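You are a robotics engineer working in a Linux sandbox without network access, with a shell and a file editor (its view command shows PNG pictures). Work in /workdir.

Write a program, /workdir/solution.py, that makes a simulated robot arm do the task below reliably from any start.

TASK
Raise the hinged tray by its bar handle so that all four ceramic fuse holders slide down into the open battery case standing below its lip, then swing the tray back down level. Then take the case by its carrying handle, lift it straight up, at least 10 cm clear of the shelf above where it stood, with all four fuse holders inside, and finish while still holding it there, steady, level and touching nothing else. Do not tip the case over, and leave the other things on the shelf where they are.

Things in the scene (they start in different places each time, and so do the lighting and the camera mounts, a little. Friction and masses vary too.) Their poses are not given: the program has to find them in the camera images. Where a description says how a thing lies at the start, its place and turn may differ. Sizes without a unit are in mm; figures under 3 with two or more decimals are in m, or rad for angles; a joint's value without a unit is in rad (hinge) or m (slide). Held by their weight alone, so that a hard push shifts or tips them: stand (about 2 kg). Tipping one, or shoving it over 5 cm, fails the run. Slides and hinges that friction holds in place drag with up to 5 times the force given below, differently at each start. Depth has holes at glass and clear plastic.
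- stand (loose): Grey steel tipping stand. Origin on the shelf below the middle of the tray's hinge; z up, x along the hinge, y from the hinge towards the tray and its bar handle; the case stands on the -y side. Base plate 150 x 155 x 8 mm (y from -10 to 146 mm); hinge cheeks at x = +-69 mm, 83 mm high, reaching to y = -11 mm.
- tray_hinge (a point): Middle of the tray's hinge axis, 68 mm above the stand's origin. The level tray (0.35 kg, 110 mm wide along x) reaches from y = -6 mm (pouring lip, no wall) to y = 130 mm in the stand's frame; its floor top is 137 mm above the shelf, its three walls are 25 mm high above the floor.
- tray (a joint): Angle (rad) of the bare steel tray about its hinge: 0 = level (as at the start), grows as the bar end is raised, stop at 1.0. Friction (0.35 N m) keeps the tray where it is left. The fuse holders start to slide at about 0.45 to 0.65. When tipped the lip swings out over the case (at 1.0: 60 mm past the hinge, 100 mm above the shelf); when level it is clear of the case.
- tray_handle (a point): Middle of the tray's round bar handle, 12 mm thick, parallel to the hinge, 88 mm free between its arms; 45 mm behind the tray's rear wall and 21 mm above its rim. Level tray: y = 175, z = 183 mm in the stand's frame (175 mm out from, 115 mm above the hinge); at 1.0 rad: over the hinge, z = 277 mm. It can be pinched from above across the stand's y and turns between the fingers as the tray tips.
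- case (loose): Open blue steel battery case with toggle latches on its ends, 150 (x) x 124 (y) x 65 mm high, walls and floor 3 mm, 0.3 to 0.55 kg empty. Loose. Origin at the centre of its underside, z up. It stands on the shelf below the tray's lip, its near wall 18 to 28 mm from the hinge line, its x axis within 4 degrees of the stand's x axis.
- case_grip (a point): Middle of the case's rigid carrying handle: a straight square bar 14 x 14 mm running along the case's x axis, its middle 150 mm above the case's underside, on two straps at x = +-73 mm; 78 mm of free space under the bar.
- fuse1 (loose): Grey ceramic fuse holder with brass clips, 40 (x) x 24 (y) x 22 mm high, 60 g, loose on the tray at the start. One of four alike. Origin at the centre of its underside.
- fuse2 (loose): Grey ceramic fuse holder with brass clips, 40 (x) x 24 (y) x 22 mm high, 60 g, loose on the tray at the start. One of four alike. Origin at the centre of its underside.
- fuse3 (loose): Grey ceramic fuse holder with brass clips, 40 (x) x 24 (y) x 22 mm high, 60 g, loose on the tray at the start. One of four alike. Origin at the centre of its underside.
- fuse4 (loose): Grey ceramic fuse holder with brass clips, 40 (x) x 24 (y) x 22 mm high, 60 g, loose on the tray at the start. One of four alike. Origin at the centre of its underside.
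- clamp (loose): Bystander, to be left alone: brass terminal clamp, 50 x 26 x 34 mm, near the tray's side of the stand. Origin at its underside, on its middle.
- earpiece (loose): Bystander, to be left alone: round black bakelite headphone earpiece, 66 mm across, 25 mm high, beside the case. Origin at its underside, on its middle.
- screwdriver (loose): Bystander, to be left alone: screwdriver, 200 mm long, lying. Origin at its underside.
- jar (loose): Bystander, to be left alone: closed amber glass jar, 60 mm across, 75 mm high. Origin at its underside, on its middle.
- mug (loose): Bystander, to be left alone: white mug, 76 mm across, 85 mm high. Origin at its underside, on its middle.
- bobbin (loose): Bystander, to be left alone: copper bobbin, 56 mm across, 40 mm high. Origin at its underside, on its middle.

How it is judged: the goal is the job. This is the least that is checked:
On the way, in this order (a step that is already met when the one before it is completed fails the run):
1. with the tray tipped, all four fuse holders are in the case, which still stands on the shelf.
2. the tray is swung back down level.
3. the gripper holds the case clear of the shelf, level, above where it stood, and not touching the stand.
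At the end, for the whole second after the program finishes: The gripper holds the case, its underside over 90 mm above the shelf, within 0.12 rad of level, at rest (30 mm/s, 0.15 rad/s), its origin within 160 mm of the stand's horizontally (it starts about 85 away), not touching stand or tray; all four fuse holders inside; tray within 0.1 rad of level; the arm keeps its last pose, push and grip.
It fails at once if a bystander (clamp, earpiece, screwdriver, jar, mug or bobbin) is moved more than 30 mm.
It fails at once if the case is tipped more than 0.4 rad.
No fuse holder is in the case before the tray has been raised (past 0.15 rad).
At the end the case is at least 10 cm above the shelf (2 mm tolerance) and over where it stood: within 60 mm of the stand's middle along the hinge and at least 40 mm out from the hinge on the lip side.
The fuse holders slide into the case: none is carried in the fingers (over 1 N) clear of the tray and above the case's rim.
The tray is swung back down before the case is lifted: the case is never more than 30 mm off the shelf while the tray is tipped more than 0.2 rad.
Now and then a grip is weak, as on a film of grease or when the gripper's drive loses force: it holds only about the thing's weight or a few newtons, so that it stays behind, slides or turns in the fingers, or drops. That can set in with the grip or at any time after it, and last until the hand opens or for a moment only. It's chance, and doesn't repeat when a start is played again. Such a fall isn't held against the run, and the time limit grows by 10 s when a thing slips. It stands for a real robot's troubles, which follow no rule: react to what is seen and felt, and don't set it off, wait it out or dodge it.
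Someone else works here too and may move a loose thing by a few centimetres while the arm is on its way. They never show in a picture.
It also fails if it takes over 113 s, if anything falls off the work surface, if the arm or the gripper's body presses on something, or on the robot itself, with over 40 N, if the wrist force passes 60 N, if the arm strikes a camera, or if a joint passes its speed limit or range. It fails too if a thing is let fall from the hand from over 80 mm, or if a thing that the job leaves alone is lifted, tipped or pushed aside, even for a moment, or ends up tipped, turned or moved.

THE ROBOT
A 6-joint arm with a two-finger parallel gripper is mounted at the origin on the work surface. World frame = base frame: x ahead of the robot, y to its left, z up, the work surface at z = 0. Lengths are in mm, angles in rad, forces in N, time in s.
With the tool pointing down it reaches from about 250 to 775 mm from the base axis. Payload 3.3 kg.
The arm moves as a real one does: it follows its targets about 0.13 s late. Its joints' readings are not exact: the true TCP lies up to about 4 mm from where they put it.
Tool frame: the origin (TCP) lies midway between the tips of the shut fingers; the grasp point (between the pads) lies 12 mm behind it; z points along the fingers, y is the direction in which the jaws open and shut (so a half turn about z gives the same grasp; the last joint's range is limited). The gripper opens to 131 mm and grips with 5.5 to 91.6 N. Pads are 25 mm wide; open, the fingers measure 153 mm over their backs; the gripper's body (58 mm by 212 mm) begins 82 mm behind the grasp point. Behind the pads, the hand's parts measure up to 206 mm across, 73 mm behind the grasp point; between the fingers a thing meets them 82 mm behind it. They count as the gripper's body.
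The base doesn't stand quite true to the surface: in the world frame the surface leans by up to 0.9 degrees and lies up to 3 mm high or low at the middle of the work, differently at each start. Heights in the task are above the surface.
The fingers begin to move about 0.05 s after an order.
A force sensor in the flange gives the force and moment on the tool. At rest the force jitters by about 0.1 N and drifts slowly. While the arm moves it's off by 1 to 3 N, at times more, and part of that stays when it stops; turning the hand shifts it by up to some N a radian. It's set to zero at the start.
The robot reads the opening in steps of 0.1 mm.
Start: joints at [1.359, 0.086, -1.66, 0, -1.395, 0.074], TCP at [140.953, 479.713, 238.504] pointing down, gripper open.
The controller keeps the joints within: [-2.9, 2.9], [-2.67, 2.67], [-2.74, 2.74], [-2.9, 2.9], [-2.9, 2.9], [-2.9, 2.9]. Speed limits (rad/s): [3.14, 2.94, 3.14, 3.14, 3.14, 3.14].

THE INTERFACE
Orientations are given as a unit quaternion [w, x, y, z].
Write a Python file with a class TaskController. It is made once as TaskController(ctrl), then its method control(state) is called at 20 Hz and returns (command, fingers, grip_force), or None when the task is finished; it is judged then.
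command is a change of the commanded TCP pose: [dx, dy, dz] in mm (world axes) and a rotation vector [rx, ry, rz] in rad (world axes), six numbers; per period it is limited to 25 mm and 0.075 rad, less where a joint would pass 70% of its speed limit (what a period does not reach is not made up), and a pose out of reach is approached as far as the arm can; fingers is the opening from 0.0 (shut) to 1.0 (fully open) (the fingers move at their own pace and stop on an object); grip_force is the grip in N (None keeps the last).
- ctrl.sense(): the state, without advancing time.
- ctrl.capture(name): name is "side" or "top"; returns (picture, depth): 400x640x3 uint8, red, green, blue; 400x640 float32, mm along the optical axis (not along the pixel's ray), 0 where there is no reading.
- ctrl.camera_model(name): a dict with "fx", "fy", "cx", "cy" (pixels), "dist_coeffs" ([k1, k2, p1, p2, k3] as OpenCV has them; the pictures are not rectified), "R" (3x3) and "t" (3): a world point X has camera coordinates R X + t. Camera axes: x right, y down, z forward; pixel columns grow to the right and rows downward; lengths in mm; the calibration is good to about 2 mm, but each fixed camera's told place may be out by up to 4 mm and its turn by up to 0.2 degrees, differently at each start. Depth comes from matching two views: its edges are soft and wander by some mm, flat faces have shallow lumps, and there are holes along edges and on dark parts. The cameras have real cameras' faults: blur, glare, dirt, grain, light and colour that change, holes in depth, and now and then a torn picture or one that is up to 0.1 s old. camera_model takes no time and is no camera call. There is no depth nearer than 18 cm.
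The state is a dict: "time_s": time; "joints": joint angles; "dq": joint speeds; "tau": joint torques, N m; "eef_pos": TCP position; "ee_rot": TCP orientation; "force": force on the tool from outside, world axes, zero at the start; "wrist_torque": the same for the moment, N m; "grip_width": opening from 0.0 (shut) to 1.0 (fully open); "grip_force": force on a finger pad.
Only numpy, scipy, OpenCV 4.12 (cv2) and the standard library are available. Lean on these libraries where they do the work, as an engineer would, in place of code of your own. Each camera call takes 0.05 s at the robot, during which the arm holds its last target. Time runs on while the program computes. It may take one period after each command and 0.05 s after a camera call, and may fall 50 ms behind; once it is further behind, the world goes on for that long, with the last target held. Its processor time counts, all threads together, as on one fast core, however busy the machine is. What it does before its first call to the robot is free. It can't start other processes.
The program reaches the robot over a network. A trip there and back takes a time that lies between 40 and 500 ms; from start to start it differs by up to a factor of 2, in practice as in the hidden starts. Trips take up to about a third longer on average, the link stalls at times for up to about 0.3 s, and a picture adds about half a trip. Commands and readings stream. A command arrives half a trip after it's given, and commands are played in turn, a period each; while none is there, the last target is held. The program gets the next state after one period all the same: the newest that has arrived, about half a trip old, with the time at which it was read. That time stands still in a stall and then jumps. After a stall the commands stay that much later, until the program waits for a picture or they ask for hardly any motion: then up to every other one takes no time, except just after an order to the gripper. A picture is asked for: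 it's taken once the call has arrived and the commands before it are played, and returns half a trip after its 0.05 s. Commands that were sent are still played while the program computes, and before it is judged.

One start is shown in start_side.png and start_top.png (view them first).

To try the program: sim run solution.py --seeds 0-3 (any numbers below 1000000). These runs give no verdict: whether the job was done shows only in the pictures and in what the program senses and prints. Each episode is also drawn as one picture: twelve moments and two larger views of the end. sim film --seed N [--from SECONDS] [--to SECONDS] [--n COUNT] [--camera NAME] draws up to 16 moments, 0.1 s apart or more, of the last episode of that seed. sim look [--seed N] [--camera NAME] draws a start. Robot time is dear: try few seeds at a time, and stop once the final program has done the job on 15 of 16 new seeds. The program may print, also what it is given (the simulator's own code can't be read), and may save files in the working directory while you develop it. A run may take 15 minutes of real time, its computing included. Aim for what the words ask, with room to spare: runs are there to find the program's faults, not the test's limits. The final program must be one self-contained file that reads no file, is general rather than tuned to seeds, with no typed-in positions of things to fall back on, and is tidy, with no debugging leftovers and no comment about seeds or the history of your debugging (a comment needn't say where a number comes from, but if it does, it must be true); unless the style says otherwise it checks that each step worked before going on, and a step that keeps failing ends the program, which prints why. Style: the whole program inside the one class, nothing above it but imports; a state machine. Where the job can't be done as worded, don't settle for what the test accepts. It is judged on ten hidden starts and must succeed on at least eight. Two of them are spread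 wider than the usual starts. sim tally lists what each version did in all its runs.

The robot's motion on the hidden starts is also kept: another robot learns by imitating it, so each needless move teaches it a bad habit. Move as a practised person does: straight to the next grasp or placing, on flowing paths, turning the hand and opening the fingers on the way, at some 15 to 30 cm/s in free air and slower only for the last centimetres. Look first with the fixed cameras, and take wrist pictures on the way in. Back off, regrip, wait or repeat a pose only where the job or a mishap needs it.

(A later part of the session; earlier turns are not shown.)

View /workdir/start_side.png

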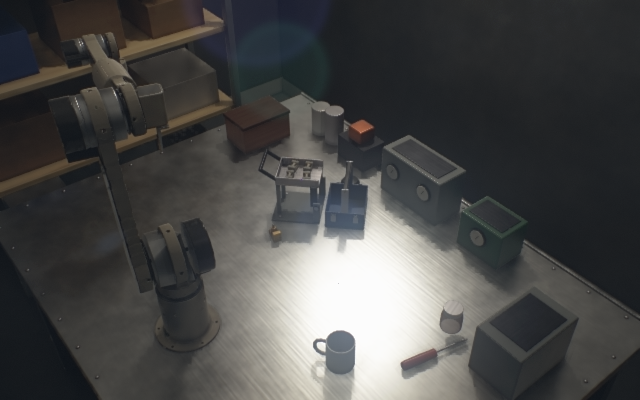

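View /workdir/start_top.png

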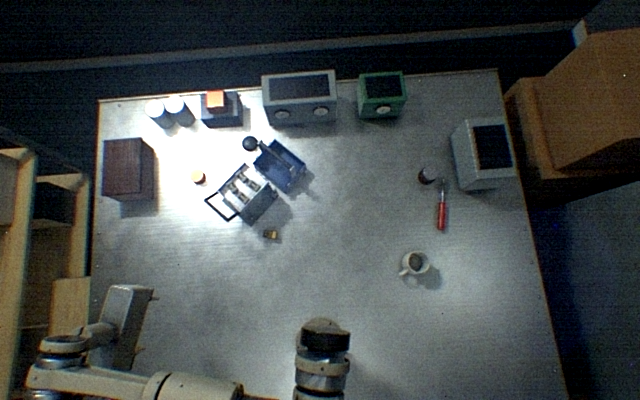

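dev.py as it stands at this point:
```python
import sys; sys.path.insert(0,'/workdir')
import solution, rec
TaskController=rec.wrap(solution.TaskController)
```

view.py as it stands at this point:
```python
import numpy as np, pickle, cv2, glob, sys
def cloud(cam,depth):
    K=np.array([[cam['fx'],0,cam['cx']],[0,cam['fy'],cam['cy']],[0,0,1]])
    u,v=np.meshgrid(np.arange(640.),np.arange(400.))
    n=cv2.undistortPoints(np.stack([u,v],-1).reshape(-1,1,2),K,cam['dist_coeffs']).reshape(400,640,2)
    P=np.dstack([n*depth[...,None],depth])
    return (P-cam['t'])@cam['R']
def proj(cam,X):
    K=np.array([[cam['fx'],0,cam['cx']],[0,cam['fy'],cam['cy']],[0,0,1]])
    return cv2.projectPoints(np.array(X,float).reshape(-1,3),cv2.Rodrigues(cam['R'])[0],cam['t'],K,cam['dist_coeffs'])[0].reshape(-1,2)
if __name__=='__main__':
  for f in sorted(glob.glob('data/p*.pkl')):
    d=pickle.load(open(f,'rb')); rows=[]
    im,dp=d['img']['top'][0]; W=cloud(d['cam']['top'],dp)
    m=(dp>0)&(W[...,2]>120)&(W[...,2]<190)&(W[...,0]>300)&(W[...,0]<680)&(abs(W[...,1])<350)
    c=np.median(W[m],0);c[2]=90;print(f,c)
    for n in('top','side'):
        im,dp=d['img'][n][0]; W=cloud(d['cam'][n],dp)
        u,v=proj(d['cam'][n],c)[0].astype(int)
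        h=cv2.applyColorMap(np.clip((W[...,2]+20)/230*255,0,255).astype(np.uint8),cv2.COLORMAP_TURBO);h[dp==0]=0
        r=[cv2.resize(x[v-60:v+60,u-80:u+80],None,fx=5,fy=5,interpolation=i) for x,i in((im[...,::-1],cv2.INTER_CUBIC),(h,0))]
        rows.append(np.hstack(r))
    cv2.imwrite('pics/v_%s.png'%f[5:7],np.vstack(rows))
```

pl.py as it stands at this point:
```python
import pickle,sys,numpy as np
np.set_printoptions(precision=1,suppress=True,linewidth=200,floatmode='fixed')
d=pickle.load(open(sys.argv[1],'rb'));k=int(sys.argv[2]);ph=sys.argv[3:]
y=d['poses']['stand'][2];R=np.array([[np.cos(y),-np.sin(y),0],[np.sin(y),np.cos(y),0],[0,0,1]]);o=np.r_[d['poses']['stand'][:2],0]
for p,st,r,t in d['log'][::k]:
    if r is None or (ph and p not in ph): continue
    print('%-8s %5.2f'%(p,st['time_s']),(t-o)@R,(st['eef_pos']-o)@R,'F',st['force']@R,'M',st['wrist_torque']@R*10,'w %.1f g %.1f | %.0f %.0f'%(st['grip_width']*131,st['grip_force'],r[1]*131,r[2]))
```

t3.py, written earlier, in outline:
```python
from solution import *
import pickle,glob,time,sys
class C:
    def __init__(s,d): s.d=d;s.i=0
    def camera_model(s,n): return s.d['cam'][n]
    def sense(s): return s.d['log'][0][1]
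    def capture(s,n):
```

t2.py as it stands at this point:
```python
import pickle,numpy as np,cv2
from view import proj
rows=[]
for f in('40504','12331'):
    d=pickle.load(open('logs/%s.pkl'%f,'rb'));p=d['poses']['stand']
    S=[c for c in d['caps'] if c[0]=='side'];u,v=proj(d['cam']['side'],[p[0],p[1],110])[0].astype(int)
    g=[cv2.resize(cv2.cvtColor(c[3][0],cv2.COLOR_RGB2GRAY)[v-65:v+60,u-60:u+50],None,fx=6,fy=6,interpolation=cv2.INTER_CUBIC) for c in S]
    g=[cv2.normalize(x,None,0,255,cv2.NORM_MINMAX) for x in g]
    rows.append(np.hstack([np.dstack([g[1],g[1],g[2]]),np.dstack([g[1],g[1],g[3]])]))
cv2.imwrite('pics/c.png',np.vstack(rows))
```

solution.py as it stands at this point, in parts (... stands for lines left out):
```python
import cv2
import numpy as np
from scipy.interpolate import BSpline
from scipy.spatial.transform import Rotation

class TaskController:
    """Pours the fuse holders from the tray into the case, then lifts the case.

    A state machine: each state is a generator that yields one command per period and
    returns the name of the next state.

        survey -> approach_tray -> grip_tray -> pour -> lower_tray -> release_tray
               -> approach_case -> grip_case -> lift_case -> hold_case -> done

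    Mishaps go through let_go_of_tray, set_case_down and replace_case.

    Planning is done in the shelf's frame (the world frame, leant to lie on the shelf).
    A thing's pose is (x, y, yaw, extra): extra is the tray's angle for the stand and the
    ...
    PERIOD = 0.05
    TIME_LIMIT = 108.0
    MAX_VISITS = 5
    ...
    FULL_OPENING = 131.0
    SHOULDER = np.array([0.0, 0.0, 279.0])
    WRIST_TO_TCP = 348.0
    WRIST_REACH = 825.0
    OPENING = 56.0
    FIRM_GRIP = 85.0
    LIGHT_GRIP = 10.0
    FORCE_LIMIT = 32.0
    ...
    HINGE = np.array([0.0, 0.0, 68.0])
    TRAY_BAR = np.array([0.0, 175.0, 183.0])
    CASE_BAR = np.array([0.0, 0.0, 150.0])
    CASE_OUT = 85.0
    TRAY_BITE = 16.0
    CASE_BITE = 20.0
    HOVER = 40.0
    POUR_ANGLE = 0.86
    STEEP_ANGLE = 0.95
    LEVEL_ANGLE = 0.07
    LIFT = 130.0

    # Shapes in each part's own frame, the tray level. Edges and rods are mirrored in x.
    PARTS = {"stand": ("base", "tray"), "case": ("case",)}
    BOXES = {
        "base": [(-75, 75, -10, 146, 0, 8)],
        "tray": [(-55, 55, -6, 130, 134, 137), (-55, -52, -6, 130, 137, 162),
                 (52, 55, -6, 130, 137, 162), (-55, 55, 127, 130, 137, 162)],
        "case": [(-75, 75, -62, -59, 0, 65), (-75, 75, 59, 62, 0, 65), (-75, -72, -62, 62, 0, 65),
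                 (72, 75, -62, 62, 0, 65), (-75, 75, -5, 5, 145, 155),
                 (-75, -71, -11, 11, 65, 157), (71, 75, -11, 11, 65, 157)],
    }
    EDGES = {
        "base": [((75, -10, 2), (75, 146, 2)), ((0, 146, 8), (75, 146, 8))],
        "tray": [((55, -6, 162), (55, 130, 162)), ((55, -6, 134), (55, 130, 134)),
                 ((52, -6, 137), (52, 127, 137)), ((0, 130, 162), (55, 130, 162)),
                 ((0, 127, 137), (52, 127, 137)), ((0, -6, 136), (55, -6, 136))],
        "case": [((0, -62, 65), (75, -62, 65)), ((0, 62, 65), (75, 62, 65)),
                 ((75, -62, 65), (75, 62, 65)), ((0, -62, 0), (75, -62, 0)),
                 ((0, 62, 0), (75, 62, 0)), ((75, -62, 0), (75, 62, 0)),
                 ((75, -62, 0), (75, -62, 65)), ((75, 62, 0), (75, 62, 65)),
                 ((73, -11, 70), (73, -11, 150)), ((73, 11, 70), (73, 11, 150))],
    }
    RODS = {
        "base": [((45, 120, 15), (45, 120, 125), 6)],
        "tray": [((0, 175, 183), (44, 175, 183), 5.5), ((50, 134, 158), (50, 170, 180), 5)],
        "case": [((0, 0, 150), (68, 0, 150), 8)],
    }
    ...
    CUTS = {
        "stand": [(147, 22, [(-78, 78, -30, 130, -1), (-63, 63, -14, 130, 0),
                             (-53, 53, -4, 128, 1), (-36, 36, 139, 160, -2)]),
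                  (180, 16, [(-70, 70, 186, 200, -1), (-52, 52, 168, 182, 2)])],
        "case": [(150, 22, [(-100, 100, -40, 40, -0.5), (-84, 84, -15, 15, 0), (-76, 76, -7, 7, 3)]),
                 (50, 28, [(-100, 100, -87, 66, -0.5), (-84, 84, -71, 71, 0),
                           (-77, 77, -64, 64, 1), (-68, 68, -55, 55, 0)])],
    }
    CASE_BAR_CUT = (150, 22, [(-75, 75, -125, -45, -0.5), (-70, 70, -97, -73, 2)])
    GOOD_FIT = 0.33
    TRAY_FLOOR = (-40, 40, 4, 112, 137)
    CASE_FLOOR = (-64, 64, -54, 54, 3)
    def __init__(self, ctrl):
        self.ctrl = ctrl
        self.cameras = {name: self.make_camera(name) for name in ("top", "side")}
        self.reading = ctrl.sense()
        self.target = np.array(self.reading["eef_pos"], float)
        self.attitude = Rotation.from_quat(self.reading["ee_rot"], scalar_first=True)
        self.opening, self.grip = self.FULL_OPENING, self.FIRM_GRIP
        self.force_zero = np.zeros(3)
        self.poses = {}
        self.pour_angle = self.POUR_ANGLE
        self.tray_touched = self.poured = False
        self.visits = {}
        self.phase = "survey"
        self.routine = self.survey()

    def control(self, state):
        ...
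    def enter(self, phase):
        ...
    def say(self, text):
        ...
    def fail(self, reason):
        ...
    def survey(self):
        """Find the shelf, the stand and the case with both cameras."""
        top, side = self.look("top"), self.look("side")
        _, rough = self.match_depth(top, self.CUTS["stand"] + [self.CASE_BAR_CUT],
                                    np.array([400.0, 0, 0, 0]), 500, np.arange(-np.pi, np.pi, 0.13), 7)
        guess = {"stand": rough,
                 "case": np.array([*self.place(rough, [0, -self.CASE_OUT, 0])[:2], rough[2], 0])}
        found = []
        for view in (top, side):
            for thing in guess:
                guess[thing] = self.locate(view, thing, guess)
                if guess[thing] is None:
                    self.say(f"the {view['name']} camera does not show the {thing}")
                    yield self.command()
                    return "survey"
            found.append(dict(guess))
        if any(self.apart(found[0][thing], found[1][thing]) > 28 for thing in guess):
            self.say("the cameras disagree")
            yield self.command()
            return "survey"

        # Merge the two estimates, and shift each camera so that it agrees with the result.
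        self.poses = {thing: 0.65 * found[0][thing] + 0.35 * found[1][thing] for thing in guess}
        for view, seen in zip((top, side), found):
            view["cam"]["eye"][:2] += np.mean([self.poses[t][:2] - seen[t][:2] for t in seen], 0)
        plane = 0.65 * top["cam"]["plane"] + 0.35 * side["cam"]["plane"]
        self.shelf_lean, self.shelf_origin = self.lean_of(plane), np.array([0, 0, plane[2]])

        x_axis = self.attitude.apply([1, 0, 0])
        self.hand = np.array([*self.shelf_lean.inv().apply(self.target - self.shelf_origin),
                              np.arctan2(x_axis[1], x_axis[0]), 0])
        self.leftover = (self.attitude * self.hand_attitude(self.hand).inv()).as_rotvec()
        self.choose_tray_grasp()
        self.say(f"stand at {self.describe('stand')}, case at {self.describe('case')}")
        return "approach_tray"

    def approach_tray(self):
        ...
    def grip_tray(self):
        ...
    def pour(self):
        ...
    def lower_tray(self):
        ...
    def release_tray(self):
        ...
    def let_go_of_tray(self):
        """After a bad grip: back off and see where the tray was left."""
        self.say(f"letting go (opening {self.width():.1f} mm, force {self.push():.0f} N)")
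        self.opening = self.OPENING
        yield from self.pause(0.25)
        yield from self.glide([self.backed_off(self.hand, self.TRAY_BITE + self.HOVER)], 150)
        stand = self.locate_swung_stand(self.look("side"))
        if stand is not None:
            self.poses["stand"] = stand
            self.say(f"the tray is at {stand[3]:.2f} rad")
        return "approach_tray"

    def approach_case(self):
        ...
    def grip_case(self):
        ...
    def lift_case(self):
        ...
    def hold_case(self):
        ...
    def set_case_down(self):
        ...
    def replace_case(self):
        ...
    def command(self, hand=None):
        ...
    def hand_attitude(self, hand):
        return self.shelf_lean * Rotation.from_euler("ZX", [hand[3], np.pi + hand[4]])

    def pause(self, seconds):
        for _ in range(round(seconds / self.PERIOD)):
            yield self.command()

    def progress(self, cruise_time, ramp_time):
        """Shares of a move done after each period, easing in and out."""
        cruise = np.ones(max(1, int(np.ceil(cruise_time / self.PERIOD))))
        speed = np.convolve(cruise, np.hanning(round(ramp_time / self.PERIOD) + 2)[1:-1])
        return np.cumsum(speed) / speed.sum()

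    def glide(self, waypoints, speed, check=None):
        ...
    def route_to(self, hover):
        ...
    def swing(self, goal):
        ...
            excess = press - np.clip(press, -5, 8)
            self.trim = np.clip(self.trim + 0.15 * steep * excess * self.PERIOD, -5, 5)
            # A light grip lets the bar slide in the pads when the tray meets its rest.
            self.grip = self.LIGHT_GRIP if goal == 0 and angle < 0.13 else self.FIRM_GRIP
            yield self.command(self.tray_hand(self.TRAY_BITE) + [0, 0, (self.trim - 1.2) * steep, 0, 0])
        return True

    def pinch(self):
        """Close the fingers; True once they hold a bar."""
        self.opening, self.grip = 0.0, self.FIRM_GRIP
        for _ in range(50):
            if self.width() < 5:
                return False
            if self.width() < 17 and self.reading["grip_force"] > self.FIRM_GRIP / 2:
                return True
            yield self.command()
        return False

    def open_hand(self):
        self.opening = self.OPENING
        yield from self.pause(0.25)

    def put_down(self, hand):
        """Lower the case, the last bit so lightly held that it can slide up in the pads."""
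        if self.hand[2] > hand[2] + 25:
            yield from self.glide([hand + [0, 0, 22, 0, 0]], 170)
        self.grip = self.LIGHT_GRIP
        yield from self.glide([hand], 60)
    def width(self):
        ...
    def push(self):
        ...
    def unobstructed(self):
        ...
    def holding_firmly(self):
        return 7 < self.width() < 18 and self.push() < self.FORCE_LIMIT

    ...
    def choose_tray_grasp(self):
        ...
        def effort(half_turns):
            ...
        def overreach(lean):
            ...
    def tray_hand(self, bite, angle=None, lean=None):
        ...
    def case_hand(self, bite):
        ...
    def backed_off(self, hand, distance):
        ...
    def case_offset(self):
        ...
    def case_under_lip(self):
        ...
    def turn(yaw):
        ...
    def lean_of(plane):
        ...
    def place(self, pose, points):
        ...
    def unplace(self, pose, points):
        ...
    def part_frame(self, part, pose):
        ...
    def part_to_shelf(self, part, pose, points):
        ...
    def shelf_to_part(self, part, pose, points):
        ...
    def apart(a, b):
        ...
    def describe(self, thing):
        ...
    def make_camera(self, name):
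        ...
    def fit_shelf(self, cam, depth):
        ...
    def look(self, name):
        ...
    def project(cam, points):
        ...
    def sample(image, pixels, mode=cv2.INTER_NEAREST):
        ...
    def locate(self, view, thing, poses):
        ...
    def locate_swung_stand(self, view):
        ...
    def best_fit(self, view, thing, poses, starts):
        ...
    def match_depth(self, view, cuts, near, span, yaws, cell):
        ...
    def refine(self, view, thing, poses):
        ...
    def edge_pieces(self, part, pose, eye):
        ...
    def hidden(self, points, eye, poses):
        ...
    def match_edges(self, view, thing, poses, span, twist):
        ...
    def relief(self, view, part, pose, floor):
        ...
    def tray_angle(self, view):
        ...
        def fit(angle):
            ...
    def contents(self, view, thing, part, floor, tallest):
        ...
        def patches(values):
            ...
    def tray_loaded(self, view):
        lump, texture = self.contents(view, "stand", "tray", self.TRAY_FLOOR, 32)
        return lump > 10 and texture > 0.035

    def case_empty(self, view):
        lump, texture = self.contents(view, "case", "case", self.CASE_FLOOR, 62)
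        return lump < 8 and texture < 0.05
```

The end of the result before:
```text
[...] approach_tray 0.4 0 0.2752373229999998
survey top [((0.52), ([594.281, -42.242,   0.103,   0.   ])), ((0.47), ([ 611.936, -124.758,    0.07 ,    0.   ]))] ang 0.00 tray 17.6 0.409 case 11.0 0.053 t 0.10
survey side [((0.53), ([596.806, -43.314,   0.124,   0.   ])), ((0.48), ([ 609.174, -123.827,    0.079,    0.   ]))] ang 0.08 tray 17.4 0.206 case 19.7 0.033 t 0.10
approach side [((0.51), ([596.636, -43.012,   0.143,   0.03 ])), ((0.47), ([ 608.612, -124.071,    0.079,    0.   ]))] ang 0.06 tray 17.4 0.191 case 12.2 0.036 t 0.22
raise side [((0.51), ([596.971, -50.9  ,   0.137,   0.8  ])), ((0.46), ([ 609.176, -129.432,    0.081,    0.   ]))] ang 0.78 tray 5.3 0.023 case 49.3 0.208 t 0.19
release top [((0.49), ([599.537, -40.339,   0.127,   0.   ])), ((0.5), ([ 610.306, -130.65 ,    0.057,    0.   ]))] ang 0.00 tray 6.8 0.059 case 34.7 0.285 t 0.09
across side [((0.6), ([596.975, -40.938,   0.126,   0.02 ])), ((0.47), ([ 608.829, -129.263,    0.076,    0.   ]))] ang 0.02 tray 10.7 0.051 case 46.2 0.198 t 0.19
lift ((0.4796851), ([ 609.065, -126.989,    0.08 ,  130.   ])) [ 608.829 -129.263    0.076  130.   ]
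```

```bash
cd /workdir; sed -i 's/lump > 10 and texture > 0.035/lump > 9 and texture > 0.1/; s/lump < 8 and texture < 0.05/lump < 12 and texture < 0.1/; s/POUR_ANGLE = 0.86/POUR_ANGLE = 0.88/' solution.py; mkdir -p old; mv logs/* old/; sim run dev.py --seeds 4-9
```

```text
seed 4: ran (18.42 s, 0.42 s of it while the program computed)
  peaks (forces smoothed over 0.04 s; joint_speed as a share of its limit): {'wrist_N': 17.14, 'joint_speed': 0.3}
  printed:
      0.6 s survey: stand at (600, 102) mm, -0.28 rad, case at (583, 17) mm, -0.30 rad
     11.2 s release_tray: the tray is empty and level (0.00 rad), the case filled
     17.0 s hold_case: case 130 mm up, seen 1.0 mm off, weighing 7.4 N
     17.0 s hold_case: the job is done
    log /workdir/logs/24593.pkl
seed 5: ran (18.79 s, 0.42 s of it while the program computed)
  peaks (forces smoothed over 0.04 s; joint_speed as a share of its limit): {'wrist_N': 14.2, 'joint_speed': 0.21}
  printed:
      0.7 s survey: stand at (591, 6) mm, -0.02 rad, case at (580, -80) mm, -0.08 rad
     11.2 s release_tray: the tray is empty and level (0.00 rad), the case filled
     17.3 s hold_case: case 130 mm up, seen 1.2 mm off, weighing 5.6 N
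     17.3 s hold_case: the job is done
    log /workdir/logs/22941.pkl
seed 6: ran (20.47 s, 0.46 s of it while the program computed)
  peaks (forces smoothed over 0.04 s; joint_speed as a share of its limit): {'wrist_N': 18.56, 'joint_speed': 0.32}
  printed:
      1.1 s survey: stand at (611, 107) mm, -0.17 rad, case at (610, 25) mm, -0.17 rad
     12.4 s release_tray: the tray is empty and level (0.00 rad), the case filled
     19.0 s hold_case: case 130 mm up, seen 1.2 mm off, weighing 7.6 N
     19.0 s hold_case: the job is done
    log /workdir/logs/30337.pkl
seed 7: ran (18.92 s, 0.55 s of it while the program computed)
  peaks (forces smoothed over 0.04 s; joint_speed as a share of its limit): {'wrist_N': 9.3, 'joint_speed': 0.32}
  printed:
      0.7 s survey: stand at (518, 41) mm, -0.48 rad, case at (477, -28) mm, -0.44 rad
     11.2 s release_tray: the tray is empty and level (0.00 rad), the case filled
     17.2 s hold_case: case 130 mm up, seen 3.1 mm off, weighing 6.6 N
     17.5 s hold_case: case 130 mm up, seen 1.7 mm off, weighing 6.8 N
     17.5 s hold_case: the job is done
    log /workdir/logs/59643.pkl
seed 8: ran (25.53 s, 0.43 s of it while the program computed)
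  peaks (forces smoothed over 0.04 s; joint_speed as a share of its limit): {'wrist_N': 14.01, 'joint_speed': 0.26}
  printed:
      0.9 s survey: stand at (531, 145) mm, 0.01 rad, case at (540, 59) mm, 0.01 rad
     11.8 s release_tray: the tray is empty and level (0.00 rad), the case filled
     18.6 s grip_case: no hold on the handle
     24.1 s hold_case: case 130 mm up, seen 2.0 mm off, weighing 6.4 N
     24.1 s hold_case: the job is done
    log /workdir/logs/21579.pkl
seed 9: ran (18.29 s, 0.35 s of it while the program computed)
  peaks (forces smoothed over 0.04 s; joint_speed as a share of its limit): {'wrist_N': 25.39, 'joint_speed': 0.25}
  printed:
      0.7 s survey: stand at (510, 50) mm, -0.12 rad, case at (510, -31) mm, -0.06 rad
     11.0 s release_tray: the tray is empty and level (0.00 rad), the case filled
     16.9 s hold_case: case 130 mm up, seen 0.9 mm off, weighing 7.3 N
     16.9 s hold_case: the job is done
    log /workdir/logs/66242.pkl
seed 4 drawn, picture: /workdir/pics/film_15_4.png
seed 5 drawn, picture: /workdir/pics/film_15_5.png
seed 6 drawn, picture: /workdir/pics/film_15_6.png
seed 7 drawn, picture: /workdir/pics/film_15_7.png
seed 8 drawn, picture: /workdir/pics/film_15_8.png
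seed 9 drawn, picture: /workdir/pics/film_15_9.png
6 run
```

```bash
cd /workdir; cat > sheet.py <<'E'
import pickle,sys,numpy as np,cv2
from view import *
T=[]
for f in sys.argv[1:]:
    d=pickle.load(open(f,'rb'));p=d['poses']['stand'];r=[]
    for ph,off,z,s in(('pour',0,130,3),('release_tray',-70,50,0),('hold_case',-30,140,3)):
        c=[c for c in d['caps'] if c[1]==ph]
        if not c: r.append(np.zeros((420,330,3),np.uint8));continue
        n,_,st,(im,dp)=c[-1]
        u,v=proj(d['cam'][n],[p[0]-off*np.sin(p[2]),p[1]+off*np.cos(p[2]),z])[0].astype(int)+99
        im=np.pad(im,((99,99),(99,99),(0,0)));a,b=(70,55) if s else (47,37)
        t=cv2.resize((255*(im[v-a:v+a,u-b:u+b,::-1]/255.)**.6).astype(np.uint8),(330,420),interpolation=cv2.INTER_CUBIC)
        cv2.putText(t,'%s %s'%(f[5:-4],ph),(3,15),0,.5,(0,255,255));r.append(t)
    T.append(np.hstack(r))
if len(T)%2:T.append(T[0]*0)
cv2.imwrite('pics/c.png',np.vstack([np.hstack(T[i:i+2]) for i in range(0,len(T),2)]))
E
python3 sheet.py logs/*.pkl; python3 pl.py logs/21579.pkl 4 release_tray approach_case grip_case lift_case | cut -c1-150;  python3 pl.py logs/66242.pkl 3 grip_tray pour lower_tray release_tray
```

View /workdir/pics/c.png

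```text
release_tray 11.07 [  3.2 170.3 168.4] [  2.9 164.8 174.0] F [-2.3  4.9 -1.0] M [-1.0 -0.6 -1.3] w 11.7 g 10.0 | 0 10
approach_case 11.91 [  3.2 170.6 169.0] [  3.5 170.9 169.3] F [-2.2  7.7 -0.9] M [ 5.2 -0.2 -0.8] w 55.9 g 0.0 | 56 10
approach_case 12.11 [  3.3 175.6 183.0] [  3.4 170.9 169.1] F [-2.3  8.0 -0.9] M [ 5.5 -0.1 -0.9] w 56.0 g 0.0 | 56 10
approach_case 12.31 [  4.2 173.1 223.2] [  3.3 170.8 169.1] F [-2.2  8.1 -0.9] M [ 5.4 -0.1 -0.9] w 56.0 g 0.0 | 56 10
approach_case 12.52 [  6.0 127.7 241.4] [  3.0 172.2 174.9] F [-2.6  7.6 -2.0] M [ 5.4 -0.0 -0.8] w 56.0 g 0.0 | 56 10
approach_case 12.71 [  7.6  77.0 242.2] [  4.0 177.6 199.6] F [-2.8  9.7 -2.6] M [ 6.7 -0.2 -0.9] w 56.0 g 0.0 | 56 10
approach_case 12.91 [  9.2  26.4 239.0] [  5.2 155.7 236.2] F [-1.2  9.4 -1.1] M [ 4.8 -0.0 -0.8] w 56.0 g 0.0 | 56 10
approach_case 13.11 [ 10.7 -23.8 231.7] [  6.6 107.3 245.1] F [-1.5  8.8 -1.0] M [ 3.7  0.0 -0.9] w 56.0 g 0.0 | 56 10
approach_case 13.31 [ 12.1 -69.9 216.7] [  8.4  56.9 244.0] F [-1.9 10.1  0.7] M [ 2.8 -0.1 -1.0] w 56.0 g 0.0 | 56 10
approach_case 13.51 [ 12.5 -88.2 195.4] [ 10.2   6.4 239.1] F [-0.8  6.4 -0.1] M [ 1.9 -0.1 -1.0] w 56.0 g 0.0 | 56 10
approach_case 13.71 [ 12.5 -88.7 190.7] [ 12.0 -42.8 229.1] F [-2.7  7.8 -0.6] M [ 0.5  0.0 -0.8] w 56.0 g 0.0 | 56 10
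grip_case 14.45 [ 12.4 -88.8 186.3] [ 12.8 -87.9 192.0] F [-1.9  7.2  0.4] M [-0.0 -0.0 -0.8] w 56.0 g 0.0 | 56 10
grip_case 14.67 [ 12.3 -89.0 166.7] [ 12.7 -88.4 191.4] F [-2.1  7.5  0.4] M [ 0.1  0.1 -1.1] w 56.0 g 0.0 | 56 10
grip_case 14.86 [ 12.1 -89.1 143.3] [ 12.8 -88.5 190.2] F [-2.6  7.4  0.2] M [ 0.1  0.0 -0.8] w 56.0 g 0.0 | 56 10
grip_case 15.06 [ 12.0 -89.2 131.3] [ 12.9 -88.6 177.9] F [-2.8  7.8  1.2] M [ 0.0 -0.0 -0.8] w 56.0 g 0.0 | 56 10
grip_case 15.26 [ 12.0 -89.2 130.7] [ 12.0 -88.9 154.5] F [-1.9  7.8  0.0] M [ 0.2 -0.1 -0.8] w 56.0 g 0.0 | 0 85
grip_case 15.46 [ 12.0 -89.2 130.7] [ 11.5 -89.1 135.6] F [-2.6  7.3 -0.2] M [-0.1  0.1 -0.9] w 56.0 g 0.0 | 0 85
grip_case 16.20 [ 12.0 -89.2 130.7] [ 12.3 -88.9 131.3] F [-1.4  7.9  1.6] M [ 1.1 -1.6 -1.4] w 13.8 g 22.0 | 0 85
grip_case 16.40 [ 12.0 -89.2 130.7] [ 12.3 -88.8 131.3] F [-1.6  7.6  1.8] M [ 1.1 -1.7 -1.3] w 13.8 g 22.0 | 0 85
grip_case 16.60 [ 12.0 -89.2 130.7] [ 12.2 -88.9 131.3] F [-1.7  8.2  2.0] M [ 1.9 -1.6 -1.5] w 13.8 g 22.0 | 0 85
grip_case 16.80 [ 12.0 -89.2 130.7] [ 12.0 -88.9 131.1] F [-1.5  8.5  2.3] M [ 2.2 -1.3 -1.2] w 13.8 g 22.0 | 0 85
grip_case 17.00 [ 12.0 -89.2 130.7] [ 12.0 -88.9 131.1] F [-1.7  8.5  2.1] M [ 2.1 -1.5 -1.3] w 13.8 g 22.0 | 0 85
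grip_case 17.19 [ 12.0 -89.2 130.7] [ 12.0 -88.9 131.1] F [-1.7  8.5  2.1] M [ 2.1 -1.4 -1.4] w 13.8 g 22.0 | 0 85
grip_case 17.40 [ 12.0 -89.2 130.7] [ 12.0 -88.9 131.1] F [-1.6  8.6  2.0] M [ 2.2 -1.4 -1.3] w 13.8 g 22.0 | 0 85
grip_case 17.60 [ 12.0 -89.2 130.7] [ 12.0 -88.9 131.1] F [-1.6  8.3  1.9] M [ 2.1 -1.5 -1.3] w 13.8 g 22.0 | 0 85
grip_case 17.80 [ 12.0 -89.2 130.7] [ 12.0 -88.9 131.1] F [-1.6  8.5  1.9] M [ 2.0 -1.5 -1.2] w 13.8 g 22.0 | 0 85
grip_case 18.00 [ 12.0 -89.2 130.7] [ 12.0 -88.9 131.1] F [-1.5  8.5  2.0] M [ 2.2 -1.2 -1.2] w 13.8 g 22.0 | 0 85
grip_case 18.20 [ 12.0 -89.2 130.7] [ 12.0 -88.9 131.1] F [-1.7  8.5  2.1] M [ 2.0 -1.4 -1.1] w 13.8 g 22.0 | 0 85
grip_case 18.40 [ 12.0 -89.2 130.7] [ 12.0 -88.9 131.1] F [-1.4  8.5  2.0] M [ 2.1 -1.5 -1.2] w 13.8 g 22.0 | 0 85
grip_case 18.61 [ 12.0 -89.2 130.7] [ 12.0 -88.9 131.1] F [-1.6  8.3  2.2] M [ 2.0 -1.6 -1.2] w 13.8 g 22.0 | 56 85
approach_case 18.80 [ 12.0 -89.2 130.8] [ 12.0 -88.9 131.1] F [-1.6  8.5  2.1] M [ 2.1 -1.3 -1.3] w 13.8 g 22.0 | 56 85
approach_case 18.99 [ 12.1 -89.2 140.1] [ 11.9 -88.9 131.0] F [-2.1  7.4  0.2] M [ 0.1 -0.3 -0.8] w 20.3 g 0.0 | 56 85
approach_case 19.20 [ 12.3 -89.1 172.0] [ 11.7 -89.0 130.8] F [-2.4  7.0  0.1] M [ 0.0  0.0 -1.1] w 54.3 g 0.0 | 56 85
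approach_case 19.40 [ 12.4 -89.0 192.8] [ 11.5 -89.0 130.8] F [-1.3  7.7  0.6] M [ 0.2 -0.4 -0.9] w 56.0 g 0.0 | 56 85
grip_case 19.60 [ 12.4 -89.0 190.6] [ 10.3 -89.2 150.6] F [-3.3  9.4 -1.0] M [-0.0 -0.2 -0.9] w 56.0 g 0.0 | 56 85
grip_case 20.40 [ 12.2 -89.0 182.7] [ 12.5 -88.8 191.2] F [-2.6  7.1 -0.1] M [-0.0 -0.1 -0.8] w 56.0 g 0.0 | 56 85
grip_case 20.60 [ 11.9 -89.1 160.7] [ 12.5 -88.8 191.2] F [-2.7  7.2 -0.2] M [ 0.1 -0.2 -0.9] w 56.0 g 0.0 | 56 85
grip_case 20.80 [ 11.8 -89.1 138.7] [ 12.5 -88.9 191.1] F [-2.8  7.2  0.5] M [-0.1  0.3 -0.7] w 56.0 g 0.0 | 56 85
grip_case 21.00 [ 11.7 -89.1 130.8] [ 13.0 -88.7 176.1] F [-3.0  6.3  0.7] M [ 0.1 -0.1 -0.9] w 56.0 g 0.0 | 56 85
grip_case 21.20 [ 11.7 -89.1 130.7] [ 11.5 -89.0 150.2] F [-1.8  7.2  0.2] M [-0.2 -0.1 -0.8] w 56.0 g 0.0 | 0 85
lift_case 21.40 [ 11.7 -89.1 130.8] [ 11.2 -89.0 133.8] F [-2.5  7.3 -0.3] M [ 0.1  0.0 -0.9] w 56.0 g 0.0 | 0 85
lift_case 22.14 [ 11.8 -89.1 140.3] [ 12.1 -88.9 131.5] F [-3.2  7.5  6.1] M [ 0.6  1.1 -0.1] w 13.3 g 84.9 | 0 85
lift_case 22.33 [ 11.9 -89.0 166.8] [ 12.1 -88.9 131.5] F [-3.2  7.7  6.2] M [ 0.8  0.9 -0.1] w 13.3 g 84.9 | 0 85
lift_case 22.54 [ 12.1 -89.0 195.7] [ 12.0 -88.9 131.5] F [0.4 8.0 3.2] M [ 1.0 -5.4 -0.3] w 13.3 g 85.0 | 0 85
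lift_case 22.74 [ 12.3 -88.9 224.6] [  8.4 -89.5 146.4] F [-3.2  6.2 -7.8] M [ 0.7  0.5 -0.8] w 13.3 g 84.9 | 0 85
lift_case 22.94 [ 12.5 -88.8 251.1] [ 12.5 -88.8 180.4] F [-1.7  7.8 -6.4] M [ 0.4 -0.4 -0.9] w 13.3 g 84.9 | 0 85
lift_case 23.14 [ 12.5 -88.8 260.6] [ 12.4 -88.9 209.5] F [-2.7  7.0 -6.2] M [ 0.4 -0.1 -1.1] w 13.3 g 84.9 | 0 85
grip_tray  3.15 [ -6.9 189.8 216.4] [-23.9 203.7 235.7] F [-2.5 -2.0  0.8] M [ 4.8 -0.8  1.1] w 56.0 g 0.0 | 56 85
grip_tray  3.77 [ -6.9 188.1 212.4] [ -7.2 190.6 218.0] F [-3.2 -2.8  0.9] M [5.3 0.2 0.9] w 56.0 g 0.0 | 56 85
grip_tray  3.92 [ -7.0 182.5 199.3] [ -7.0 190.4 217.3] F [-3.3 -2.5  1.0] M [ 5.3 -0.0  0.5] w 56.0 g 0.0 | 56 85
grip_tray  4.07 [ -7.2 175.2 182.4] [ -6.8 189.9 216.2] F [-3.4 -1.7  1.5] M [5.3 0.2 0.8] w 56.0 g 0.0 | 56 85
grip_tray  4.22 [ -7.3 169.5 169.3] [ -6.6 186.9 207.9] F [-2.7 -1.9  2.1] M [5.4 0.1 0.7] w 56.0 g 0.0 | 56 85
grip_tray  4.38 [ -7.3 167.8 165.2] [ -7.3 180.1 191.6] F [-3.5 -1.5  1.4] M [ 5.4 -0.1  0.8] w 56.0 g 0.0 | 56 85
grip_tray  4.53 [ -7.3 167.8 165.1] [ -7.6 173.0 176.8] F [-3.5 -2.4  1.3] M [5.2 0.1 0.7] w 56.0 g 0.0 | 0 85
grip_tray  4.67 [ -7.3 167.8 165.1] [ -7.6 168.9 168.1] F [-3.5 -2.6  0.6] M [5.4 0.3 0.9] w 56.0 g 0.0 | 0 85
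grip_tray  4.83 [ -7.3 167.8 165.1] [ -7.2 168.0 165.8] F [-3.0 -2.4  1.1] M [5.3 0.1 0.8] w 48.1 g 0.0 | 0 85
grip_tray  4.97 [ -7.3 167.8 165.1] [ -6.4 167.5 166.4] F [-5.5 -7.8 15.5] M [-16.9   4.0  -0.8] w 17.4 g 5.1 | 0 85
pour      5.12 [ -7.3 167.5 165.6] [ -5.5 166.7 167.5] F [-4.6 -8.6 10.1] M [-13.8   2.3  -0.5] w 10.7 g 85.0 | 0 85
pour      5.28 [ -7.3 165.5 168.9] [ -5.5 166.6 167.5] F [-4.7 -8.5 10.7] M [-13.7   3.0  -0.8] w 10.7 g 85.0 | 0 85
pour      5.42 [ -7.2 160.3 176.9] [ -5.5 166.6 167.5] F [-4.8 -8.3  9.5] M [-12.5   3.3  -0.8] w 10.7 g 85.0 | 0 85
pour      5.57 [ -7.0 151.9 188.1] [ -5.5 165.9 167.9] F [-1.9 -4.7  1.8] M [ 1.3 -2.3  1.6] w 10.7 g 85.0 | 0 85
pour      5.72 [ -6.9 142.0 199.6] [ -7.0 165.1 169.4] F [-1.1 -1.0 -5.5] M [12.0 -3.5  3.5] w 10.7 g 85.0 | 0 85
pour      5.87 [ -6.7 131.2 210.1] [ -7.0 158.8 179.1] F [-0.9 -0.6 -5.9] M [ 9.7 -3.8  4.0] w 10.7 g 85.0 | 0 85
pour      6.02 [ -6.6 119.6 219.7] [ -6.7 150.0 191.0] F [ 0.1 -0.5 -6.0] M [ 8.7 -4.9  4.3] w 10.7 g 85.0 | 0 85
pour      6.17 [ -6.5 107.2 228.4] [ -6.4 139.3 203.3] F [-0.3 -1.0 -6.0] M [ 7.7 -5.7  4.4] w 10.7 g 85.0 | 0 85
pour      6.33 [ -6.3  94.2 236.1] [ -6.3 128.3 213.8] F [-1.1  0.5 -4.5] M [ 7.0 -5.6  4.0] w 10.7 g 85.0 | 0 85
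pour      6.47 [ -6.2  80.7 242.8] [ -6.2 116.6 223.4] F [ 0.0  0.7 -3.6] M [ 5.7 -5.2  3.1] w 10.7 g 85.0 | 0 85
pour      6.62 [ -6.1  66.6 248.6] [ -6.2 104.8 231.6] F [-1.1  1.3 -4.6] M [ 5.7 -4.5  2.1] w 10.7 g 85.0 | 0 85
pour      6.77 [ -6.0  52.3 253.3] [ -6.6  91.7 238.8] F [-2.3 -0.0 -4.4] M [ 3.2 -2.6  1.2] w 10.7 g 85.0 | 0 85
pour      6.92 [ -5.9  39.8 256.4] [ -6.5  77.4 245.7] F [-4.5  0.4 -3.0] M [2.4 1.8 1.4] w 10.7 g 85.0 | 0 85
pour      7.07 [ -5.9  32.3 257.9] [ -5.0  64.3 250.9] F [-3.9  1.2 -3.5] M [-0.3  2.7  0.8] w 10.7 g 85.0 | 0 85
pour      7.22 [ -5.9  30.0 258.3] [ -4.7  49.6 256.0] F [-5.2  1.1  0.1] M [2.5 5.0 2.5] w 10.7 g 85.0 | 0 85
pour      7.38 [ -5.9  29.8 258.3] [ -4.6  38.5 259.2] F [-6.5 -0.3  1.4] M [3.0 7.4 4.3] w 10.7 g 85.0 | 0 85
pour      7.53 [ -5.9  29.8 258.3] [ -4.6  31.7 260.8] F [-4.2 -0.5 -4.0] M [-2.3  2.4  1.8] w 10.7 g 85.0 | 0 85
lower_tray  8.07 [ -5.9  30.3 258.2] [ -4.7  30.2 261.1] F [-0.7 -2.8 10.3] M [ 4.7 -3.5 -2.3] w 10.7 g 85.0 | 0 85
lower_tray  8.22 [ -5.9  34.1 257.6] [ -4.7  30.2 261.1] F [-0.9 -2.8 10.3] M [ 4.6 -3.5 -2.1] w 10.7 g 85.0 | 0 85
lower_tray  8.38 [ -6.0  43.5 255.6] [ -4.7  30.2 261.1] F [-0.6 -2.5 10.6] M [ 4.5 -3.6 -2.1] w 10.7 g 85.0 | 0 85
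lower_tray  8.53 [ -6.0  57.0 252.0] [ -4.9  30.6 260.9] F [ 4.5 -4.8 17.5] M [  8.2 -15.1  -6.2] w 10.7 g 85.0 | 0 85
lower_tray  8.68 [ -6.1  71.3 247.2] [ -5.1  35.8 259.7] F [ 1.5 -3.3 23.3] M [16.0 -9.3 -2.4] w 10.7 g 85.0 | 0 85
lower_tray  8.83 [ -6.2  85.2 241.3] [ -5.1  45.9 257.0] F [ 2.9 -3.9 15.7] M [  8.3 -12.9  -3.1] w 10.7 g 85.0 | 0 85
lower_tray  8.98 [ -6.4  98.6 234.2] [ -6.1  58.2 252.9] F [ 3.1 -3.8  6.9] M [  1.2 -12.2  -3.1] w 10.7 g 85.0 | 0 85
lower_tray  9.12 [ -6.5 111.4 226.0] [ -6.7  71.3 247.6] F [ 1.3 -4.7  6.0] M [ -0.3 -12.0  -1.7] w 10.7 g 85.0 | 0 85
lower_tray  9.28 [ -6.6 123.5 216.9] [ -6.9  84.9 240.8] F [-2.4 -4.9  4.5] M [-1.6 -2.8  0.5] w 10.7 g 85.0 | 0 85
lower_tray  9.43 [ -6.8 134.9 206.8] [ -7.0  99.2 232.2] F [-5.2 -5.6  2.7] M [-2.8  0.6  1.0] w 10.7 g 85.0 | 0 85
lower_tray  9.57 [ -6.9 145.4 195.9] [ -7.1 110.7 223.9] F [-4.5 -6.3  0.7] M [-3.9 -0.6  0.8] w 10.7 g 85.0 | 0 85
lower_tray  9.72 [ -7.1 155.0 184.2] [ -7.2 122.2 214.3] F [-3.6 -6.7  0.0] M [-4.6 -1.5  0.6] w 10.7 g 85.0 | 0 10
lower_tray  9.88 [ -7.2 162.4 173.7] [ -7.3 133.0 203.9] F [-2.9 -8.3 -0.1] M [-3.7 -1.3  0.9] w 10.7 g 85.0 | 0 10
lower_tray 10.03 [ -7.3 166.5 167.3] [ -7.3 143.7 192.4] F [-2.5 -7.3  0.8] M [-5.1 -0.8  1.3] w 11.7 g 10.0 | 0 10
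lower_tray 10.18 [ -7.3 167.7 165.3] [ -7.4 152.8 180.9] F [-3.1 -5.7  1.0] M [-3.8 -0.2  0.8] w 11.7 g 10.0 | 0 10
release_tray 10.32 [ -7.3 167.8 165.1] [ -7.6 159.1 171.4] F [-2.3 -6.9  0.2] M [-3.6 -0.4  0.7] w 11.7 g 10.0 | 0 10
release_tray 10.48 [ -7.3 167.8 165.1] [ -7.3 163.6 167.6] F [-5.1 -7.9 10.7] M [-13.3   3.2  -0.9] w 11.7 g 10.0 | 56 10
```

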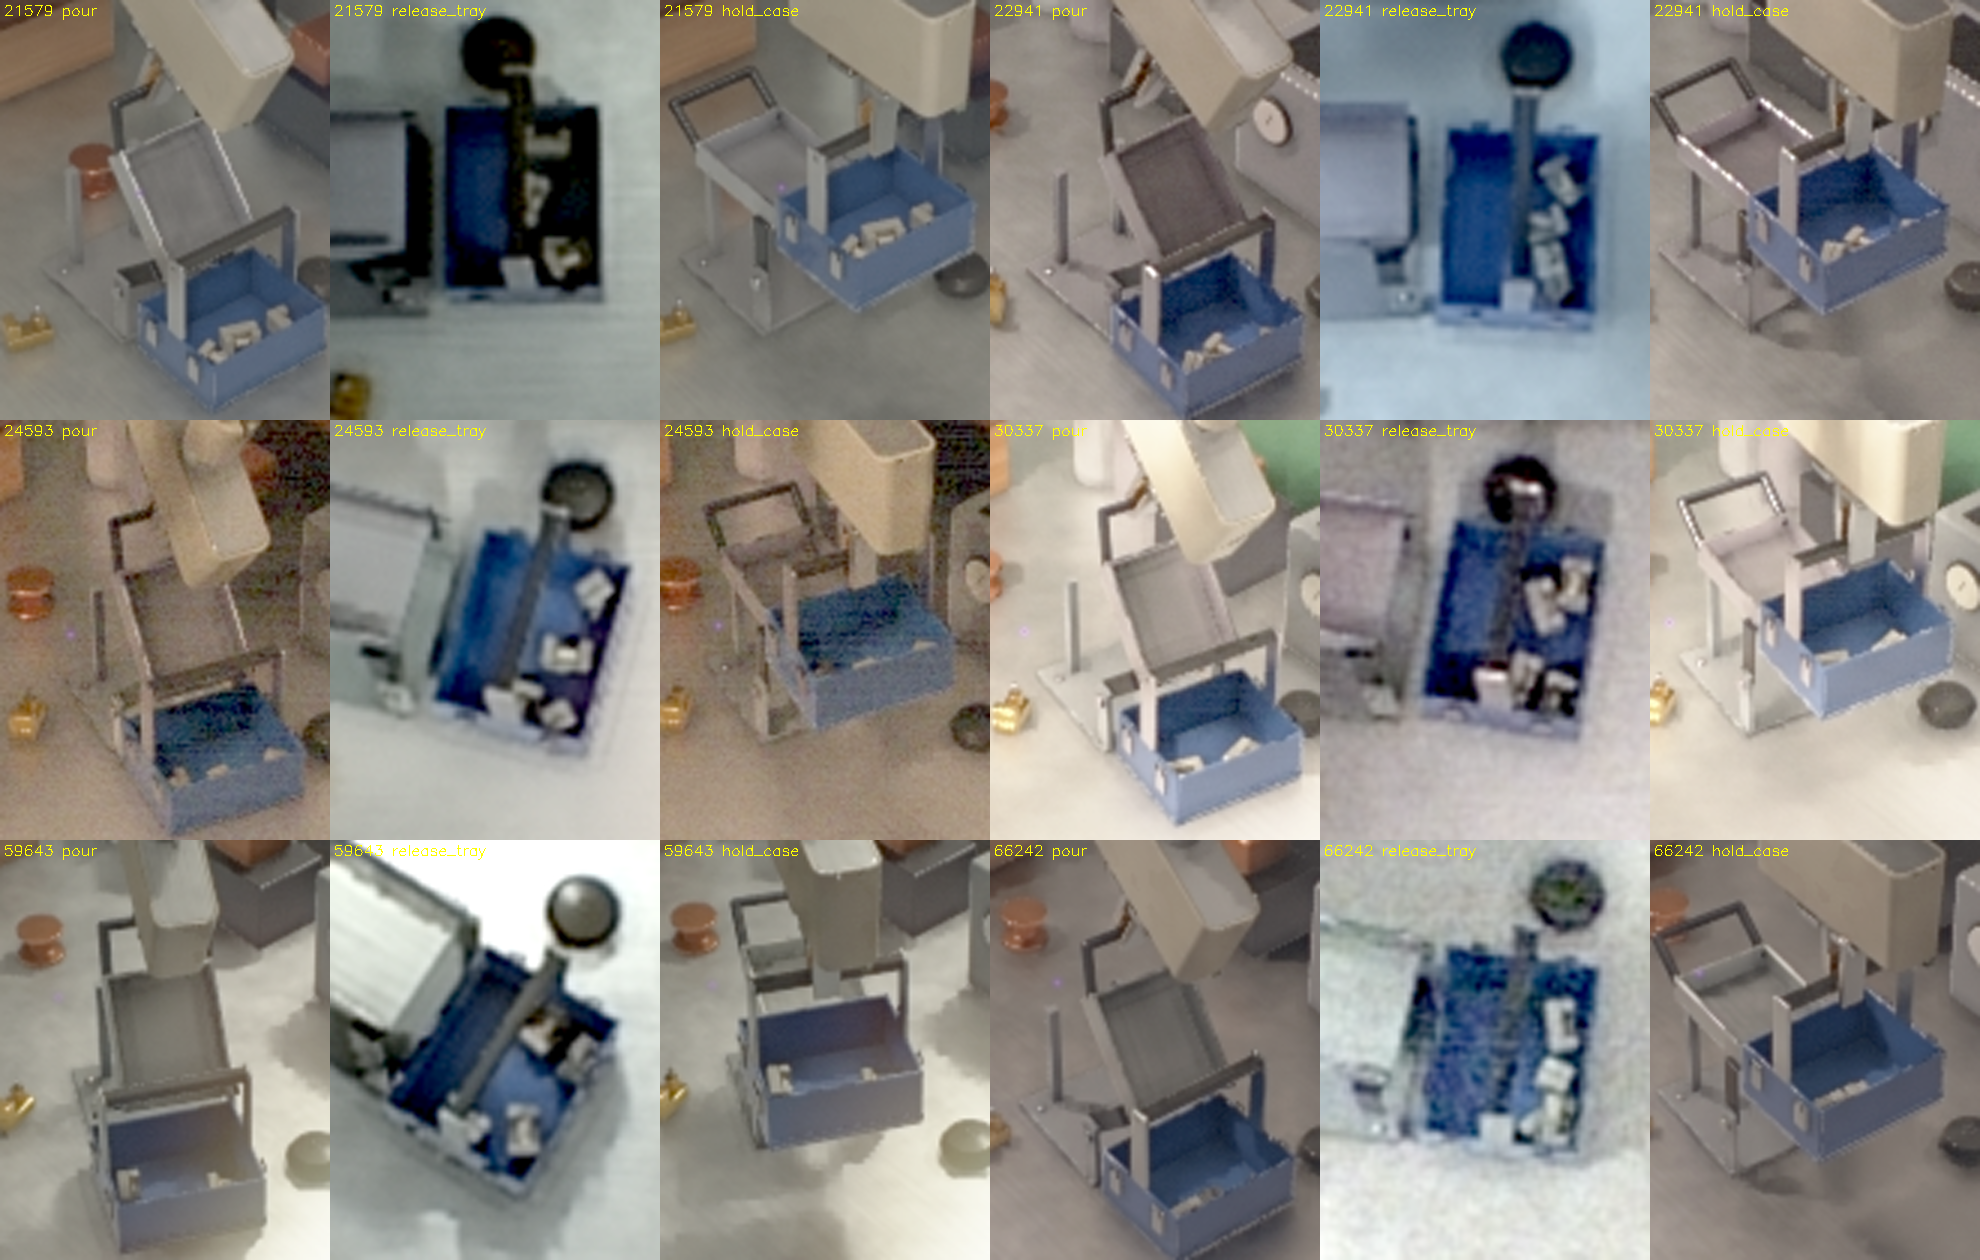

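```bash
cd /workdir; python3 - <<'E'
s=open('solution.py').read()
def rep(a,b):
    global s
    assert s.count(a)==1,a
    s=s.replace(a,b)
a=s.index('    def pinch(self)');b=s.index('    def open_hand')
s=s[:a]+'''    def pinch(self):
        """Close the fingers, anew if the grip comes out weak; True once they hold a bar."""
        for _ in range(2):
            self.opening, self.grip = 0.0, self.FIRM_GRIP
            if not (yield from self.until(lambda: self.width() < 18, 2.5)):
                return False
            if (yield from self.until(lambda: self.reading["grip_force"] > self.grip / 2, 0.4)):
                return self.width() > 7
            if self.width() < 7:
                return False
            self.say(f"weak grip ({self.reading['grip_force']:.0f} N), gripping anew")
            self.opening = self.OPENING
            yield from self.until(lambda: self.width() > 25, 1.5)
        return False

'''+s[b:]
rep('''    def progress(self''','''    def until(self, condition, seconds):
        """Stay until the condition holds; False if it does not within the time."""
        deadline = self.reading["time_s"] + seconds
        while not condition():
            if self.reading["time_s"] > deadline:
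                return False
            yield self.command()
        return True

    def progress(self''')
rep('''        return 7 < self.width() < 18 and self.push() < self.FORCE_LIMIT
''','''        if self.reading["grip_force"] > self.grip / 2:
            self.last_firm = self.reading["time_s"]
        weak = self.reading["time_s"] - self.last_firm > 0.17
        return 7 < self.width() < 18 and not weak and self.push() < self.FORCE_LIMIT
''')
rep('''        self.poses = {}
''','''        self.last_firm = 0.0
        self.poses = {}
''')
rep('self.backed_off(self.hand, self.TRAY_BITE + self.HOVER)','self.backed_off(self.hand, self.TRAY_BITE + self.HOVER + 12)')
open('solution.py','w').write(s)
E
cat > t4.py <<'E'
from t3 import *
rng=np.random.default_rng(0)
for f in sorted(glob.glob('logs/*.pkl')):
    d=pickle.load(open(f,'rb'));c=C(d);T=TaskController(c);T.say=lambda t:0
    try: next(T.routine)
    except StopIteration as e: pass
    o=f
    for n,ph,st,_ in d['caps'][2:]:
        v=T.look(n)
        k={'approach_tray':['stand','case'],'approach_case':['case']}.get(ph,[])
        if ph=='release_tray':
            for t in T.poses:T.poses[t]=T.locate(v,t,T.poses)
        for t in k:
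            ref=T.locate(v,t,T.poses);fit=T.refine(v,t,{**T.poses,t:ref})[0];E=[];wrong=[]
            for i in range(12):
                a=rng.uniform(0,6.28);g=ref+np.r_[rng.uniform(15,50)*np.array([np.cos(a),np.sin(a)]),rng.uniform(-.3,.3),0]
                p=T.locate(v,t,{**T.poses,t:g});E.append(99 if p is None else T.apart(p,ref))
                q=T.refine(v,t,{**T.poses,t:g})
                if T.apart(q[1],ref)>10: wrong.append(q[0])
            o+=' | %s %s fit %.2f wrong %.2f sh %.1f err %s'%(ph[9:],t,fit,max(wrong),T.apart(ref,T.poses[t]),np.sort(E)[-3:].round(0))
    print(o)
E
OMP_NUM_THREADS=1 python3 t4.py
```

```text
logs/21579.pkl | tray stand fit 0.42 wrong 0.29 sh 0.9 err [0. 0. 0.] | tray case fit 0.45 wrong 0.33 sh 0.8 err [0. 0. 0.] | case case fit 0.46 wrong 0.30 sh 1.7 err [0. 0. 0.] | case case fit 0.41 wrong 0.31 sh 3.3 err [0. 0. 0.]
logs/22941.pkl | tray stand fit 0.42 wrong 0.33 sh 1.4 err [0. 0. 0.] | tray case fit 0.51 wrong 0.34 sh 1.4 err [0. 0. 0.] | case case fit 0.51 wrong 0.31 sh 2.0 err [0. 0. 0.]
logs/24593.pkl | tray stand fit 0.51 wrong 0.36 sh 1.9 err [0. 0. 0.] | tray case fit 0.48 wrong 0.33 sh 1.6 err [0. 0. 0.] | case case fit 0.54 wrong 0.41 sh 2.6 err [0. 1. 1.]
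logs/30337.pkl | tray stand fit 0.52 wrong 0.37 sh 2.5 err [0. 0. 0.] | tray case fit 0.59 wrong 0.42 sh 2.3 err [0. 0. 0.] | case case fit 0.57 wrong 0.41 sh 3.2 err [0. 0. 0.]
logs/59643.pkl | tray stand fit 0.44 wrong 0.42 sh 3.2 err [99. 99. 99.] | tray case fit 0.55 wrong 0.44 sh 3.2 err [0. 0. 0.] | case case fit 0.53 wrong 0.41 sh 4.4 err [0. 0. 0.]
logs/66242.pkl | tray stand fit 0.43 wrong 0.34 sh 4.2 err [0. 0. 0.] | tray case fit 0.51 wrong 0.32 sh 3.4 err [0. 0. 1.] | case case fit 0.48 wrong 0.36 sh 5.2 err [2. 2. 2.]
```

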